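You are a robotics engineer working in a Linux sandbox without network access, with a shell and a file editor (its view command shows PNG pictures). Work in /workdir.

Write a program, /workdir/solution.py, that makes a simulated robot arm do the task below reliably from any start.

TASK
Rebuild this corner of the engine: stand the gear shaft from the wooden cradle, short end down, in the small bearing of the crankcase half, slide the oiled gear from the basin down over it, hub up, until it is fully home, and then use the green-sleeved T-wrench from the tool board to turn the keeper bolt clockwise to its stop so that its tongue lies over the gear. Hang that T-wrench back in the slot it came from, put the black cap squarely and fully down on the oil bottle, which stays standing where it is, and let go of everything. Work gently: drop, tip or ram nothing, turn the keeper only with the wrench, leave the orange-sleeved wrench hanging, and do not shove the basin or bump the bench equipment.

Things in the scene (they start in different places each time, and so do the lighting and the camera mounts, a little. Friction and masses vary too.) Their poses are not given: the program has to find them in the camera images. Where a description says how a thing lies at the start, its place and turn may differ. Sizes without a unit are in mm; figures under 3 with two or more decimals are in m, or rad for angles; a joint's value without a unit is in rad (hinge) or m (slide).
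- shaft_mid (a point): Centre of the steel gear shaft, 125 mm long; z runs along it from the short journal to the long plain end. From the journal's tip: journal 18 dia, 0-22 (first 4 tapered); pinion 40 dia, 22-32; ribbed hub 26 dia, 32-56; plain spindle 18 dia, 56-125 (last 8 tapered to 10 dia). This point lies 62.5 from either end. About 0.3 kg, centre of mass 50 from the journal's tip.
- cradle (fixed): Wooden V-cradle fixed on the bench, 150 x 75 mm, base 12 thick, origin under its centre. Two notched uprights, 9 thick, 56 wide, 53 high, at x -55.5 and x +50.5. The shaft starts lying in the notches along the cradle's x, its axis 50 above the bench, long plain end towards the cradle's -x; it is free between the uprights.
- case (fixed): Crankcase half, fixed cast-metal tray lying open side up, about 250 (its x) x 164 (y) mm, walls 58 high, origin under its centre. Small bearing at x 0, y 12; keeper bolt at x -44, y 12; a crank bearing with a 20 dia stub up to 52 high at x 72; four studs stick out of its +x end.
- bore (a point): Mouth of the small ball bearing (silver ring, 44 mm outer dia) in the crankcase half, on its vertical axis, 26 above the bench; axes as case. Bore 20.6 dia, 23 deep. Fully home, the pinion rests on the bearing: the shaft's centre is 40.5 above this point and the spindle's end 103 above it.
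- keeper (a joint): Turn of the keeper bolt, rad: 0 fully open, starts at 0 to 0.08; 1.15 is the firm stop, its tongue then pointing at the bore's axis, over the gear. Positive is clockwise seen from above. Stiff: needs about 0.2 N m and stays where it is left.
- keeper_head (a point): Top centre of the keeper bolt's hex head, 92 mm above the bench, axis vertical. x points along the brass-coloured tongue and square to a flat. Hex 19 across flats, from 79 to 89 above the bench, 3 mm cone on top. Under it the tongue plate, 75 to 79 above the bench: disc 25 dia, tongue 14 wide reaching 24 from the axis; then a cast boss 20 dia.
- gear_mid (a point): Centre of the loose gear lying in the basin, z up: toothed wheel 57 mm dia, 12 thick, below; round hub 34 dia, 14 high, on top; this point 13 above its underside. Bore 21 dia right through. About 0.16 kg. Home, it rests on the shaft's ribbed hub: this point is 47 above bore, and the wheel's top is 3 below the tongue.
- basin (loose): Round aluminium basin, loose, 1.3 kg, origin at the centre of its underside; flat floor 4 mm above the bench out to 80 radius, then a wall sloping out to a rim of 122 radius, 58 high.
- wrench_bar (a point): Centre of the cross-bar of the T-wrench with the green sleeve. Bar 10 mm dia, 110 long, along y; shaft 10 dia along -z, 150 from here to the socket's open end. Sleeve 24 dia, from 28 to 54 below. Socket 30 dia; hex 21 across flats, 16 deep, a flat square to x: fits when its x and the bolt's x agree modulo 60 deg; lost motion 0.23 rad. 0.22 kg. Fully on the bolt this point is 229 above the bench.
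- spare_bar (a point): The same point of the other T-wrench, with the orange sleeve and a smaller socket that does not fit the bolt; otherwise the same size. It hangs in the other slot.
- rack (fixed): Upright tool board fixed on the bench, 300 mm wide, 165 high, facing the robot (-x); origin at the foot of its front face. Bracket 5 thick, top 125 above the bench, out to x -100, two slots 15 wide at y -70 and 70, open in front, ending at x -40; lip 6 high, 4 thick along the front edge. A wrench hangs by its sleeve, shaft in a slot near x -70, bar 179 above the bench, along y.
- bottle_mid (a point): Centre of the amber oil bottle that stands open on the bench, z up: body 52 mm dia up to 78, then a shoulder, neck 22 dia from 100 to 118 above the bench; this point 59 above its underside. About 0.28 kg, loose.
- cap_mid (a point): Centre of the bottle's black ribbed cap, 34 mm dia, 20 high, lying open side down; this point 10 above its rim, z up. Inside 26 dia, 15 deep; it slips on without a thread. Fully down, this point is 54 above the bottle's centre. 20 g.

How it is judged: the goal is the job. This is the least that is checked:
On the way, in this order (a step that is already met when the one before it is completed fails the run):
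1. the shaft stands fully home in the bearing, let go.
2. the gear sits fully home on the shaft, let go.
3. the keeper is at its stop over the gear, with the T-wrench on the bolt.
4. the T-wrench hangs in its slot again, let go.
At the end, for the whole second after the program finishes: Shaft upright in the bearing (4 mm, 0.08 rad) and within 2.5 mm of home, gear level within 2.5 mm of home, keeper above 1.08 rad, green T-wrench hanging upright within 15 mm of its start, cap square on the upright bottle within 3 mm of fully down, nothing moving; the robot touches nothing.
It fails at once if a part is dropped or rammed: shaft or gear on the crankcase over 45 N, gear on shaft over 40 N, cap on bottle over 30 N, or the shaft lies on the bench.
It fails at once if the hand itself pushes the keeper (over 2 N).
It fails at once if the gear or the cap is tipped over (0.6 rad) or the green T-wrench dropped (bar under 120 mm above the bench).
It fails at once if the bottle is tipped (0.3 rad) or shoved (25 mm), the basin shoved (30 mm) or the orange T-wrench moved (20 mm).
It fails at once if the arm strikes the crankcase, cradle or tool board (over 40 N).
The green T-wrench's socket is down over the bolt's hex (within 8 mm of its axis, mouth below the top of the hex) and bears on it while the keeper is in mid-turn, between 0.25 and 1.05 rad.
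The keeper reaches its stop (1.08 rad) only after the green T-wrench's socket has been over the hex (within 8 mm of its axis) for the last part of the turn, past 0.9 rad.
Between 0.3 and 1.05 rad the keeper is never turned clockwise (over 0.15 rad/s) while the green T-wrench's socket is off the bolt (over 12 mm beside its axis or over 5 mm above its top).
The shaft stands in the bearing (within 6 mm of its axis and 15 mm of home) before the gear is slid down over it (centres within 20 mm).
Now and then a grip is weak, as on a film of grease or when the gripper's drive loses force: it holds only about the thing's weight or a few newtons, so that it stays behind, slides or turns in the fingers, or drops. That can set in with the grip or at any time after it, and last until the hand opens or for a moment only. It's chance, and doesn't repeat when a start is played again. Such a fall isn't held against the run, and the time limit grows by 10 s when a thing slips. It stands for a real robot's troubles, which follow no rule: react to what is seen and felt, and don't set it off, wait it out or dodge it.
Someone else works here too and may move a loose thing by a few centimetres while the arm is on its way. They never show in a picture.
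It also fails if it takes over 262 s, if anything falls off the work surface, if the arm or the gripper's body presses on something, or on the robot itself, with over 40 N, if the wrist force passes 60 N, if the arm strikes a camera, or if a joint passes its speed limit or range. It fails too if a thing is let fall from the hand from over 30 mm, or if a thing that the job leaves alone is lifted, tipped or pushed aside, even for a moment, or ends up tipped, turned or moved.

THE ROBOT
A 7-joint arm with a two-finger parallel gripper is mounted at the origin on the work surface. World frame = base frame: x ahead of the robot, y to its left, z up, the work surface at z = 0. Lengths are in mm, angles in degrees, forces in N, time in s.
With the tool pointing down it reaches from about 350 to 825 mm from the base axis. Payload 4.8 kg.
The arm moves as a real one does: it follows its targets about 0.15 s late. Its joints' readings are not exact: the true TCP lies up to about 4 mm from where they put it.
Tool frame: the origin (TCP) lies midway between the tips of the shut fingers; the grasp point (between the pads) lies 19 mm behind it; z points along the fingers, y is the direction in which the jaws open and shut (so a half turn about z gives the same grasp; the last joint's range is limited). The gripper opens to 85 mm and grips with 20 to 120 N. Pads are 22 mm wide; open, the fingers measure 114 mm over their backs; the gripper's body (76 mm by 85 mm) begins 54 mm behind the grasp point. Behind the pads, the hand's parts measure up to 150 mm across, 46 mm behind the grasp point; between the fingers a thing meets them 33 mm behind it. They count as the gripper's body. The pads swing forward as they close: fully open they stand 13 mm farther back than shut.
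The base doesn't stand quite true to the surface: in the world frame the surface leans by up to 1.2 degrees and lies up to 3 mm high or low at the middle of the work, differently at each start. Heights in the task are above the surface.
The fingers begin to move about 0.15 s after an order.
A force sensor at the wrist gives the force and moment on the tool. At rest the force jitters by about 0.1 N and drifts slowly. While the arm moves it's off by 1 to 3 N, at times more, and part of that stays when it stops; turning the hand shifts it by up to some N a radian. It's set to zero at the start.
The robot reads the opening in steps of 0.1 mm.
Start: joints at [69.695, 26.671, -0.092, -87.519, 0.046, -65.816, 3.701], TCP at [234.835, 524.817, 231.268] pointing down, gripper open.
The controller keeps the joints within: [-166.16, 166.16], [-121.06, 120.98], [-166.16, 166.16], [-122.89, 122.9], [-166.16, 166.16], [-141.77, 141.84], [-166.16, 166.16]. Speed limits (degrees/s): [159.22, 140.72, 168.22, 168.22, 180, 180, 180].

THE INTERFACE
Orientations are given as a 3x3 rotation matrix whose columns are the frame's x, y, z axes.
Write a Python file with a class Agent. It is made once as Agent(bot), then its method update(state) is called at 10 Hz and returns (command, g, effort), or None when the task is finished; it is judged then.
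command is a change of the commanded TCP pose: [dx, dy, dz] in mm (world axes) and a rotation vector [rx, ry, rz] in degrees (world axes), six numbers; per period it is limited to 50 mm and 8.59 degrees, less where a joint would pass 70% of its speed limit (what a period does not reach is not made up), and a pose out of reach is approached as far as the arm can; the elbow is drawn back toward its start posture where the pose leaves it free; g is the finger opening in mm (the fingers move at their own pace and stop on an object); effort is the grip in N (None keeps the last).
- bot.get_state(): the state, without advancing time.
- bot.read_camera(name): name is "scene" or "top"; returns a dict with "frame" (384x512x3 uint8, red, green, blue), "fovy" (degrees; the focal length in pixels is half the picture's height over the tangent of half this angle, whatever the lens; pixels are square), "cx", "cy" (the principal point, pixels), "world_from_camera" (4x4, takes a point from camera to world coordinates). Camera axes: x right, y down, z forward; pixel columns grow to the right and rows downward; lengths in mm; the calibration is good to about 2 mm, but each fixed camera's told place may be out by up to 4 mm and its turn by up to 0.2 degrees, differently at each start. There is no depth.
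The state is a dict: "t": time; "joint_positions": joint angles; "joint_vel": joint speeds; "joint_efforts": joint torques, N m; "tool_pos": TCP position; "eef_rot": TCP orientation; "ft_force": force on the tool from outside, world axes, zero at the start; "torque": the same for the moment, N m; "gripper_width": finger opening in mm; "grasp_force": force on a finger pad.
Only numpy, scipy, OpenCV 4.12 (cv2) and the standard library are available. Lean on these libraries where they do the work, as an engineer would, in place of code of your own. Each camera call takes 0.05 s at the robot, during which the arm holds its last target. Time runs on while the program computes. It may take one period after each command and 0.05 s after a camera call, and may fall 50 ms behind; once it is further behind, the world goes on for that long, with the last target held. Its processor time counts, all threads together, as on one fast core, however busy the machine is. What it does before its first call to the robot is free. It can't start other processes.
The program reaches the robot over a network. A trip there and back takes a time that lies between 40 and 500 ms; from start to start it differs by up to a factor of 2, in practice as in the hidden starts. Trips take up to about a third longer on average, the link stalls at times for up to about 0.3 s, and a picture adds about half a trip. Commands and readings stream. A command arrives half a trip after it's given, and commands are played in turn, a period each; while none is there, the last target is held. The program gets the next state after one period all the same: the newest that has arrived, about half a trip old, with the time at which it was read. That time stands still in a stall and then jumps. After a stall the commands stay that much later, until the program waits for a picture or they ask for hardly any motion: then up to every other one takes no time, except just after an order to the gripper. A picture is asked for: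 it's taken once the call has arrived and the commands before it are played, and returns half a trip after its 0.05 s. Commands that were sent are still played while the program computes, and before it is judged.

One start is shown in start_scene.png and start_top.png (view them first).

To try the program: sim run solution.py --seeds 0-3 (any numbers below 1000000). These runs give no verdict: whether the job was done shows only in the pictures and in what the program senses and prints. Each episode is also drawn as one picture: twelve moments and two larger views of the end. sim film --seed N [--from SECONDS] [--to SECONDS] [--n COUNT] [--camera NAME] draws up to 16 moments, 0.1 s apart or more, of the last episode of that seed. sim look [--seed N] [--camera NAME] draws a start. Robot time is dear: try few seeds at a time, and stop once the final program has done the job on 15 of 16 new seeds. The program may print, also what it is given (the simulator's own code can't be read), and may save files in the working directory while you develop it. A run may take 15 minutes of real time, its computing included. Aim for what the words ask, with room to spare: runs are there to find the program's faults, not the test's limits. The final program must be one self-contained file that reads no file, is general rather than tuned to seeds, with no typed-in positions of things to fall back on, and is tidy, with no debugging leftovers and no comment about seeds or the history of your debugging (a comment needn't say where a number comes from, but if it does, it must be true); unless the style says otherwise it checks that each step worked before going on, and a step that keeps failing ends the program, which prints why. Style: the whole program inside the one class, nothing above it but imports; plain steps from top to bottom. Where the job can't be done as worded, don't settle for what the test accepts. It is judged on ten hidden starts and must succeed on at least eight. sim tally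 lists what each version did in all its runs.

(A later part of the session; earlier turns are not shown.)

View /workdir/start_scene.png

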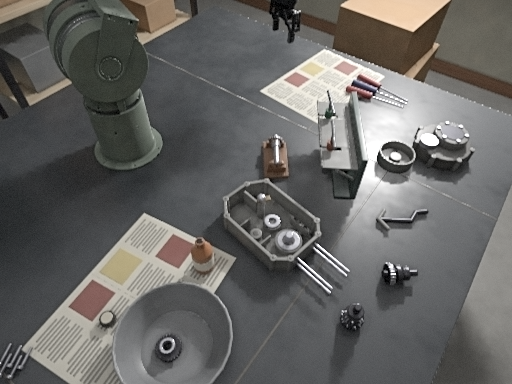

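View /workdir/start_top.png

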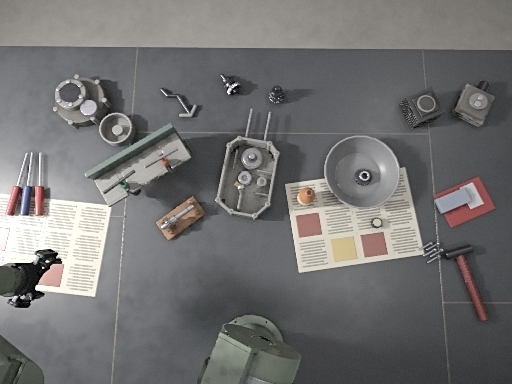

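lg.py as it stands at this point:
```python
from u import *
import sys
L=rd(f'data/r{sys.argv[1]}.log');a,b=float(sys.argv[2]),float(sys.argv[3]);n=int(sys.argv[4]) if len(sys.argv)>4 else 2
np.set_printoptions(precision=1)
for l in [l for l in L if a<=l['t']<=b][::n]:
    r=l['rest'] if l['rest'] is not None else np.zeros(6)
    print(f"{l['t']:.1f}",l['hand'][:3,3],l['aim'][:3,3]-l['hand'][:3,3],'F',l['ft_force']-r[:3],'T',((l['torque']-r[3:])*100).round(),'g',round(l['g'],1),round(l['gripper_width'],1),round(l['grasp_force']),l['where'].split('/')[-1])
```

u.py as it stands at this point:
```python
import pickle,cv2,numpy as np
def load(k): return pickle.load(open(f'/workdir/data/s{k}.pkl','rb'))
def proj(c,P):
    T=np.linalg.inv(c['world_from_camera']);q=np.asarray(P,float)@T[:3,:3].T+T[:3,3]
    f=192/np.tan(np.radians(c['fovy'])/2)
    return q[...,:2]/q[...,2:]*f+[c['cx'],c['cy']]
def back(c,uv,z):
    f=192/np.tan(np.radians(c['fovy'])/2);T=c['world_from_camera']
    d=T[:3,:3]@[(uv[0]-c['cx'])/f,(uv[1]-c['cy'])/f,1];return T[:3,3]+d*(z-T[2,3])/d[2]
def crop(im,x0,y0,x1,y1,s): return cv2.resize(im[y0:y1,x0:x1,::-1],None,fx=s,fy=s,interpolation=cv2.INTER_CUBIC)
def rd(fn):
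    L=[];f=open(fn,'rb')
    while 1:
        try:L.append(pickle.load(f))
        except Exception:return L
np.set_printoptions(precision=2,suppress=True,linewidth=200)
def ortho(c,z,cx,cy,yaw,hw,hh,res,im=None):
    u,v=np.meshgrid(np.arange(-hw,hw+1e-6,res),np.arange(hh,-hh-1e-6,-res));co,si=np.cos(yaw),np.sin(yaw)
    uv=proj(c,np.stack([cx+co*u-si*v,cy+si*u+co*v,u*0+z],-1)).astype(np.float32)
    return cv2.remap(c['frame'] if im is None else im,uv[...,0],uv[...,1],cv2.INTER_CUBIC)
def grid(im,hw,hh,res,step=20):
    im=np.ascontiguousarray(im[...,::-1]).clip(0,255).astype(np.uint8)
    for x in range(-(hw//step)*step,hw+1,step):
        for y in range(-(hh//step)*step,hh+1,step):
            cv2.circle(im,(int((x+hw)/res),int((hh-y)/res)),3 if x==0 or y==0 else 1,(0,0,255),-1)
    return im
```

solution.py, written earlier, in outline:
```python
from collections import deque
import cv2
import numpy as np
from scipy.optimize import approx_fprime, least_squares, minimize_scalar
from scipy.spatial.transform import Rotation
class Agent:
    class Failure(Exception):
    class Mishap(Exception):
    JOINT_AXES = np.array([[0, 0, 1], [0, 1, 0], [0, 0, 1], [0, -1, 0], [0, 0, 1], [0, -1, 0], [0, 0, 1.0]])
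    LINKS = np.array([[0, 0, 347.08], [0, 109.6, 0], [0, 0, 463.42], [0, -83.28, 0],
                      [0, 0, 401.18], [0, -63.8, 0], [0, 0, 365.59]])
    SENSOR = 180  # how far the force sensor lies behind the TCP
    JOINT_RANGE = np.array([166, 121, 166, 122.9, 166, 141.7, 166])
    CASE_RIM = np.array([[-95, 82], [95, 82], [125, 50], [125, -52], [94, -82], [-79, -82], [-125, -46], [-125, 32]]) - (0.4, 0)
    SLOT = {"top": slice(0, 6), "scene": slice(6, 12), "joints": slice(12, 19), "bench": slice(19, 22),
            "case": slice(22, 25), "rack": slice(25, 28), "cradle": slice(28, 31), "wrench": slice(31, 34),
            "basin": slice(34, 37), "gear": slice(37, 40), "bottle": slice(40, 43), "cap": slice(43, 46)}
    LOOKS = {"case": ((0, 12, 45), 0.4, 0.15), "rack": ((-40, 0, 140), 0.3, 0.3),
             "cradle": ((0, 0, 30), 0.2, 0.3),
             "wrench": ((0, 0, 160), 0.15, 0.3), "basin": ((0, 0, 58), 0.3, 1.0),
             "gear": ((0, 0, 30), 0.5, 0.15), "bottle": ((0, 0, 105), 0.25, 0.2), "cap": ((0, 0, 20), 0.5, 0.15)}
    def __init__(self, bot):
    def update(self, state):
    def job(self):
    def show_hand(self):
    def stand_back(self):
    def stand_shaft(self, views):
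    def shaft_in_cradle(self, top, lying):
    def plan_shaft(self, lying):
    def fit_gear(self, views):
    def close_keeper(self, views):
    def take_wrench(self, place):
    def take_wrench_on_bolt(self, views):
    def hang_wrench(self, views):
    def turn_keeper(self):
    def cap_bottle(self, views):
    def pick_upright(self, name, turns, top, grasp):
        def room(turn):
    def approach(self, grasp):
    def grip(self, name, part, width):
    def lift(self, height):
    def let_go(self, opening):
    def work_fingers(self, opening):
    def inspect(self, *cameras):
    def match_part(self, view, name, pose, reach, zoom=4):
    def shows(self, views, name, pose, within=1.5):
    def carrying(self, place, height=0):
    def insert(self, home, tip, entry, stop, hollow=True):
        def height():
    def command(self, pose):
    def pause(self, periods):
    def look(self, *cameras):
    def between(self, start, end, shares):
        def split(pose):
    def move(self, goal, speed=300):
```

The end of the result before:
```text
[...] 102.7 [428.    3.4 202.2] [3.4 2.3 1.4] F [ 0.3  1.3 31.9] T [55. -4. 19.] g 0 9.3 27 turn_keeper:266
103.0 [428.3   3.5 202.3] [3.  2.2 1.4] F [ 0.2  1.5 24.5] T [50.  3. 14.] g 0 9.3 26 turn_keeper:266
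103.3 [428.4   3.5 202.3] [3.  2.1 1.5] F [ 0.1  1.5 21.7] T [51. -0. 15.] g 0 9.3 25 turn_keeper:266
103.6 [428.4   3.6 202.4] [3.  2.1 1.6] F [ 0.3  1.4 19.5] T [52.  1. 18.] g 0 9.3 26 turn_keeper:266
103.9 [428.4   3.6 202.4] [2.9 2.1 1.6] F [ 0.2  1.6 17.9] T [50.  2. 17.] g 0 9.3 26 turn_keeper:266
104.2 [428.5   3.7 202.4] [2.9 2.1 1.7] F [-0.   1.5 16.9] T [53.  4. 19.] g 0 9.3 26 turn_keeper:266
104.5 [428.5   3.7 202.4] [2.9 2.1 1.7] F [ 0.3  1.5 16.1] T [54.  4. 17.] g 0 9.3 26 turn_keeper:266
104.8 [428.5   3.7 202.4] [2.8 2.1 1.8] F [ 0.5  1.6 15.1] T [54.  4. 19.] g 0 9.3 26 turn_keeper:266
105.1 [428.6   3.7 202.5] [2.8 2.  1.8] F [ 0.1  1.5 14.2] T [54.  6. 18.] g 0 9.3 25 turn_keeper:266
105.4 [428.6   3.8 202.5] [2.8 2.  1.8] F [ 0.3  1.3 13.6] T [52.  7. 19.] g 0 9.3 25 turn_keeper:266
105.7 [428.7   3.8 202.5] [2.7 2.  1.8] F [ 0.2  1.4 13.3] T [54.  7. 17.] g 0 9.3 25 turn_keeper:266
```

```bash
cd /workdir && python3 lg.py 29037 82.5 87.2 1; cat > dr.py <<'E'
from u import *
import sys
from solution import Agent
from scipy.spatial.transform import Rotation as R
A=Agent(None)
# raw dead reckoning cannot be had from the log (no commands): show resync jumps
for tag in sys.argv[1:]:
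    L=rd(f'data/r{tag}.log');print(tag)
    for a,b,c,d in zip(L,L[1:],L[2:],L[3:]):
        if 'look' in a['where'] and 'look' not in b['where'] or 'inspect' in a['where'] and 'inspect' not in b['where']:
            print(round(a['t'],1),(a['aim'][:3,3]-a['hand'][:3,3]).round(1),(b['tool_pos']-a['tool_pos']).round(1),np.abs(b['joint_vel']).max().round(2),a['where'])
E
python3 dr.py 29037 28429
```

```text
82.6 [488.4 200.2 230.6] [  1.9 -81.8  16.5] F [ 2.  -0.8 -2.2] T [ 1. -7. -0.] g 0 9.4 20 move:466
82.7 [489.5 184.4 234.1] [  1.4 -75.8  15.2] F [ 2.9  0.5 -2.5] T [  2. -10.   1.] g 0 9.4 20 move:466
82.8 [490.5 170.2 237.3] [  0.9 -70.1  13.9] F [ 2.6 -0.5 -2.8] T [ 1. -9. -1.] g 0 9.4 20 move:466
82.9 [491.4 157.6 240.1] [  0.4 -64.4  12.7] F [ 3.8 -0.2 -1.8] T [  1. -10.   0.] g 0 9.4 20 move:466
83.0 [492.4 143.6 243.1] [ -0.2 -55.5  10.7] F [ 3.2  0.2 -2.5] T [  1. -11.   0.] g 0 9.4 20 move:466
83.1 [492.8 133.4 245.2] [ -0.5 -48.5   9.4] F [ 3.5  0.4 -2.3] T [ -1. -11.  -2.] g 0 9.4 20 move:466
83.2 [493.2 120.3 247.7] [ -0.8 -36.6   7.2] F [ 4.1 -0.2 -2. ] T [ -1. -12.  -1.] g 0 9.4 20 move:466
83.3 [493.4 110.6 249.5] [ -1.1 -26.8   5.4] F [ 4.9 -0.6 -2.1] T [ -2. -14.  -1.] g 0 9.4 20 pause:433
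83.4 [493.6 102.9 250.9] [ -1.2 -19.1   3.9] F [ 4.3 -0.6 -3.1] T [ -2. -12.  -1.] g 0 9.4 20 pause:433
83.5 [493.9  96.1 252.2] [ -1.5 -12.4   2.6] F [ 4.4 -0.2 -2. ] T [ -3. -16.  -1.] g 0 9.4 20 pause:433
83.6 [493.3  90.1 253.5] [-0.9 -6.3  1.4] F [ 4.4 -1.1 -2.8] T [ -3. -11.  -1.] g 0 9.4 20 pause:433
83.7 [493.6  85.9 254.5] [ 0.6 -1.1  0. ] F [ 0.1 -0.9  0.5] T [-6. -1.  0.] g 0 9.4 20 move:466
84.3 [494.2  84.5 255.5] [-0.2  0.1 -3.7] F [ 0.2 -0.2  0. ] T [ 0. -1. -1.] g 0 9.4 20 move:466
84.4 [494.3  84.4 255.6] [-0.4  0.  -7.6] F [ 0.2 -0.   0.2] T [ 0. -2.  0.] g 0 9.4 20 move:466
84.5 [494.3  84.3 255.5] [ -0.7  -0.  -12.2] F [0.2 0.  0.3] T [-1. -0.  0.] g 0 9.4 20 move:466
84.6 [494.   84.4 255. ] [ -0.7  -0.3 -16.4] F [0.2 0.1 0. ] T [ 0. -3.  0.] g 0 9.4 20 move:466
84.7 [492.1  84.4 252.7] [  1.   -0.5 -18.7] F [-0.4 -0.   0.2] T [-1.  7.  1.] g 0 9.4 20 move:466
84.8 [492.6  84.2 249. ] [  0.3  -0.5 -18.8] F [-0.1  0.   0.3] T [ 1. -3.  1.] g 0 9.4 20 move:466
84.9 [492.8  83.8 245.3] [ -0.1  -0.2 -17.8] F [ 0.2 -0.   0.7] T [ 1. -2.  1.] g 0 9.4 20 move:466
85.0 [492.9  83.7 242.2] [ -0.3  -0.2 -15.7] F [ 0.5 -0.4  0.3] T [-0. -1.  0.] g 0 9.4 20 move:466
85.1 [493.   83.7 238.5] [ -0.3  -0.1 -11.9] F [ 0.5 -0.2  0.3] T [ 0. -1.  0.] g 0 9.4 20 pause:433
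85.2 [492.9  83.6 234.4] [-0.3  0.  -7.9] F [-0.3  0.1  0.2] T [ 1. -0.  1.] g 0 9.4 20 pause:433
85.3 [492.8  83.4 231. ] [-0.1  0.2 -4.4] F [-0.1 -0.3 -0.2] T [0. 0. 1.] g 0 9.4 20 pause:433
85.4 [492.4  83.2 228.2] [ 0.2  0.4 -1.6] F [-0.1 -0.1  0.2] T [ 0. -1.  1.] g 0 9.4 20 pause:433
85.5 [492.3  83.1 226.6] [-0.   0.1 -2.4] F [ 0.1  0.1 -0. ] T [-3.  1.  1.] g 0 9.4 20 move:466
86.0 [492.   82.9 224.5] [0.6 0.7 0.1] F [ 0.3 -0.   0.2] T [-2. -1. -0.] g 0 9.4 20 move:466
86.0 [492.3  82.9 225.3] [ 0.4  0.7 -1. ] F [0.1 0.3 0.3] T [-2.  0. -1.] g 0 9.4 20 feel:508
86.2 [492.5  83.  226.2] [ 0.1  0.6 -2.2] F [ 0.2  0.1 -0. ] T [-2.  1. -0.] g 0 9.4 20 feel:508
86.3 [493.1  83.4 226.6] [-0.5  0.2 -2.7] F [0.2 0.1 0.1] T [-2. -1.  1.] g 0 9.4 20 feel:508
86.4 [493.1  83.8 226.6] [-0.4 -0.2 -2.7] F [0.3 0.2 0.2] T [-2.  1.  1.] g 0 9.4 20 feel:508
86.5 [493.   83.9 226.8] [-0.4 -0.3 -2.9] F [0.  0.1 0.2] T [-1.  0.  0.] g 0 9.4 20 feel:508
86.6 [493.3  83.8 227. ] [-0.6 -0.2 -3.1] F [0.3 0.1 0.2] T [-2.  1. -1.] g 0 9.4 20 feel:508
86.7 [493.4  83.8 226.7] [-0.7 -0.2 -2.9] F [0.1 0.1 0.2] T [-1.  1.  0.] g 0 9.4 20 feel:508
86.8 [493.2  83.8 226.3] [-0.6 -0.2 -2.7] F [ 0.   0.1 -0.1] T [-1.  2. -0.] g 0 9.4 20 feel:508
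86.9 [493.1  83.8 226.1] [-0.5 -0.2 -2.7] F [-0.   0.1  0.3] T [-1.  1. -0.] g 0 9.4 20 feel:508
87.0 [493.2  83.8 226.2] [-0.6 -0.2 -2.8] F [ 0.1 -0.1  0.1] T [-1.  1. -0.] g 0 9.4 20 feel:508
87.1 [493.2  83.8 226.4] [-0.5 -0.2 -3. ] F [ 0.  -0.   0.1] T [-3.  1. -0.] g 0 9.4 20 feel:508
87.2 [493.2  83.8 226.4] [-0.6 -0.2 -3. ] F [0.1 0.1 0.1] T [-1.  1. -0.] g 0 9.4 20 feel:508
29037
3.8 [ 2.6 -4.2 -2.8] [ 2.2 -3.3 -0.9] 3.49 show_hand:92/look:437/pause:433
7.1 [-1.7  1.3  1.1] [-0.5  1.1  0. ] 2.27 stand_shaft:116/look:437/pause:433
11.2 [-0.4  0.7 -0.9] [-0.3  0.3 -0.5] 0.42 stand_shaft:118/approach:320/look:437/pause:433
19.5 [ 0.2  2.  -1.5] [ 0.4  0.9 -1.7] 1.06 stand_shaft:125/inspect:360/look:437/pause:433
21.4 [ 1.3  1.8 -0.4] [ 0.1  0.2 -0.3] 0.76 stand_shaft:126/insert:392/look:437/pause:433
32.3 [ 0.5 -0.3 10.2] [-0.1 -0.6  4.8] 4.08 stand_shaft:130/look:437/pause:433
37.3 [-1.7 -2.7  1. ] [-0.5 -1.1 -0.8] 6.19 fit_gear:173/pick_upright:306/look:437/pause:433
39.0 [ 4.2 -1.9  1.3] [ 0.4 -0.3 -1.3] 2.67 fit_gear:173/pick_upright:306/look:437/pause:433
42.0 [-0.1  0.  -1.6] [-0.1  0.1 -0.6] 0.98 fit_gear:173/pick_upright:312/approach:320/look:437/pause:433
49.0 [ 1.3  3.2 -1.4] [-0.   2.5 -1.3] 2.13 fit_gear:175/inspect:360/look:437/pause:433
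50.3 [-2.7 -1.7 -2. ] [-1.8 -0.3 -2.1] 1.65 fit_gear:176/insert:392/look:437/pause:433
65.4 [-0.5 -0.5  1.2] [-0.2 -0.1  1.2] 0.97 fit_gear:179/look:437/pause:433
71.1 [-1.   2.  -1.6] [-0.8  0.8 -1.2] 6.1 close_keeper:186/take_wrench:200/look:437/pause:433
76.0 [-1.  -0.8 -1.2] [-0.9 -0.6 -1.5] 1.09 close_keeper:186/take_wrench:201/approach:320/look:437/pause:433
83.6 [-0.9 -6.3  1.4] [ 0.2 -4.4  1. ] 6.93 close_keeper:193/inspect:360/look:437/pause:433
85.4 [ 0.2  0.4 -1.6] [-0.1 -0.1 -1.6] 2.92 close_keeper:194/insert:392/look:437/pause:433
153.9 [ 0.   2.7 -4.1] [-0.2  0.7 -1.2] 5.63 hang_wrench:231/inspect:360/look:437/pause:433
165.8 [-0.4 -0.9  1.8] [-0.1 -0.3  1.1] 1.13 hang_wrench:241/look:437/pause:433
170.7 [-5.4 -7.2 -2.3] [-0.3 -4.3 -1.2] 8.82 cap_bottle:282/pick_upright:306/look:437/pause:433
172.7 [ 4.  -0.2  0.3] [ 0.5  0.1 -2.2] 2.39 cap_bottle:282/pick_upright:306/look:437/pause:433
176.0 [ 0.2  0.2 -1.3] [-0.1  0.1 -0.8] 0.84 cap_bottle:282/pick_upright:312/approach:320/look:437/pause:433
181.7 [ 0.5  1.5 -2.7] [ 1.   1.3 -0.5] 2.03 cap_bottle:286/inspect:360/look:437/pause:433
183.0 [ 1.9  1.5 -0.8] [ 0.1 -0.1 -1.8] 1.09 cap_bottle:286/inspect:360/look:437/pause:433
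184.5 [ 0.6  0.3 -1. ] [ 0.3  0.  -0.5] 0.5 cap_bottle:288/insert:392/look:437/pause:433
28429
4.0 [ 3.8 -7.1 -3.2] [ 2.4 -3.3 -0.8] 5.78 show_hand:92/look:437/pause:433
7.2 [ 3.2 -0.5  0.1] [ 1.  -0.8 -2.3] 8.19 stand_shaft:116/look:437/pause:433
11.3 [ 0.3  1.  -0.9] [ 0.   0.6 -0.7] 0.79 stand_shaft:118/approach:320/look:437/pause:433
19.7 [-3.8 -0.6 -7.2] [-0.1 -1.  -4.4] 3.44 stand_shaft:125/inspect:360/look:437/pause:433
21.8 [ 1.1  1.5 -1.7] [ 0.2  0.4 -1.3] 1.41 stand_shaft:126/insert:392/look:437/pause:433
34.3 [-1.4 -1.8  1.6] [-0.2 -0.2  2.3] 1.79 stand_shaft:130/look:437/pause:433
39.2 [ 7.9 -3.1 -0.7] [ 4.2 -1.8 -0.7] 9.27 fit_gear:173/pick_upright:306/look:437/pause:433
41.1 [ 3.5 -2.  -2.6] [ 0.5 -0.5 -2.5] 2.44 fit_gear:173/pick_upright:306/look:437/pause:433
44.4 [-0.1 -0.  -2.8] [-0.1  0.1 -1. ] 0.83 fit_gear:173/pick_upright:312/approach:320/look:437/pause:433
51.3 [ 0.3  6.8 -2.1] [-0.6  3.4 -0.2] 3.79 fit_gear:175/inspect:360/look:437/pause:433
52.7 [-1.7 -0.1 -1.3] [-0.1  0.2 -2.1] 1.44 fit_gear:176/insert:392/look:437/pause:433
68.4 [-0.8  0.1  2.2] [-0.  -0.1  2.4] 1.88 fit_gear:179/look:437/pause:433
72.9 [-0.5 -0.3 -2.4] [ 0.7 -1.2 -1.1] 6.71 close_keeper:186/take_wrench:200/look:437/pause:433
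77.9 [ 0.5  0.2 -0.2] [-0.3 -0.1 -0.7] 0.99 close_keeper:186/take_wrench:201/approach:320/look:437/pause:433
86.6 [-1.7 -0.8 -3.4] [-0.3 -0.3 -1.8] 3.07 close_keeper:193/inspect:360/look:437/pause:433
88.2 [-0.1  1.4 -3.9] [-0.3  0.4 -3.6] 1.61 close_keeper:194/insert:392/look:437/pause:433
124.8 [ 1.3  0.2 -5. ] [-0.1  0.1 -4.3] 3.49 hang_wrench:231/inspect:360/look:437/pause:433
136.8 [-0.3 -1.   3.1] [-0.  -0.2  2.1] 1.8 hang_wrench:241/look:437/pause:433
141.7 [-2.9 -3.3  0.2] [-0.7 -2.  -0.6] 5.3 cap_bottle:282/pick_upright:306/look:437/pause:433
143.7 [ 2.6 -1.7 -1.8] [ 0.1 -0.2 -3.7] 2.78 cap_bottle:282/pick_upright:306/look:437/pause:433
147.0 [-0.1  0.1 -2.7] [-0.   0.1 -1. ] 1.06 cap_bottle:282/pick_upright:312/approach:320/look:437/pause:433
152.9 [-1.1  6.9 -2.2] [0.1 4.4 0.6] 3.81 cap_bottle:286/inspect:360/look:437/pause:433
154.3 [ 2.7 -0.   0.1] [ 0.2 -0.  -2. ] 1.83 cap_bottle:286/inspect:360/look:437/pause:433
155.9 [ 0.4 -0.6 -1.6] [-0.   0.  -1.7] 1.03 cap_bottle:288/insert:392/look:437/pause:433
```

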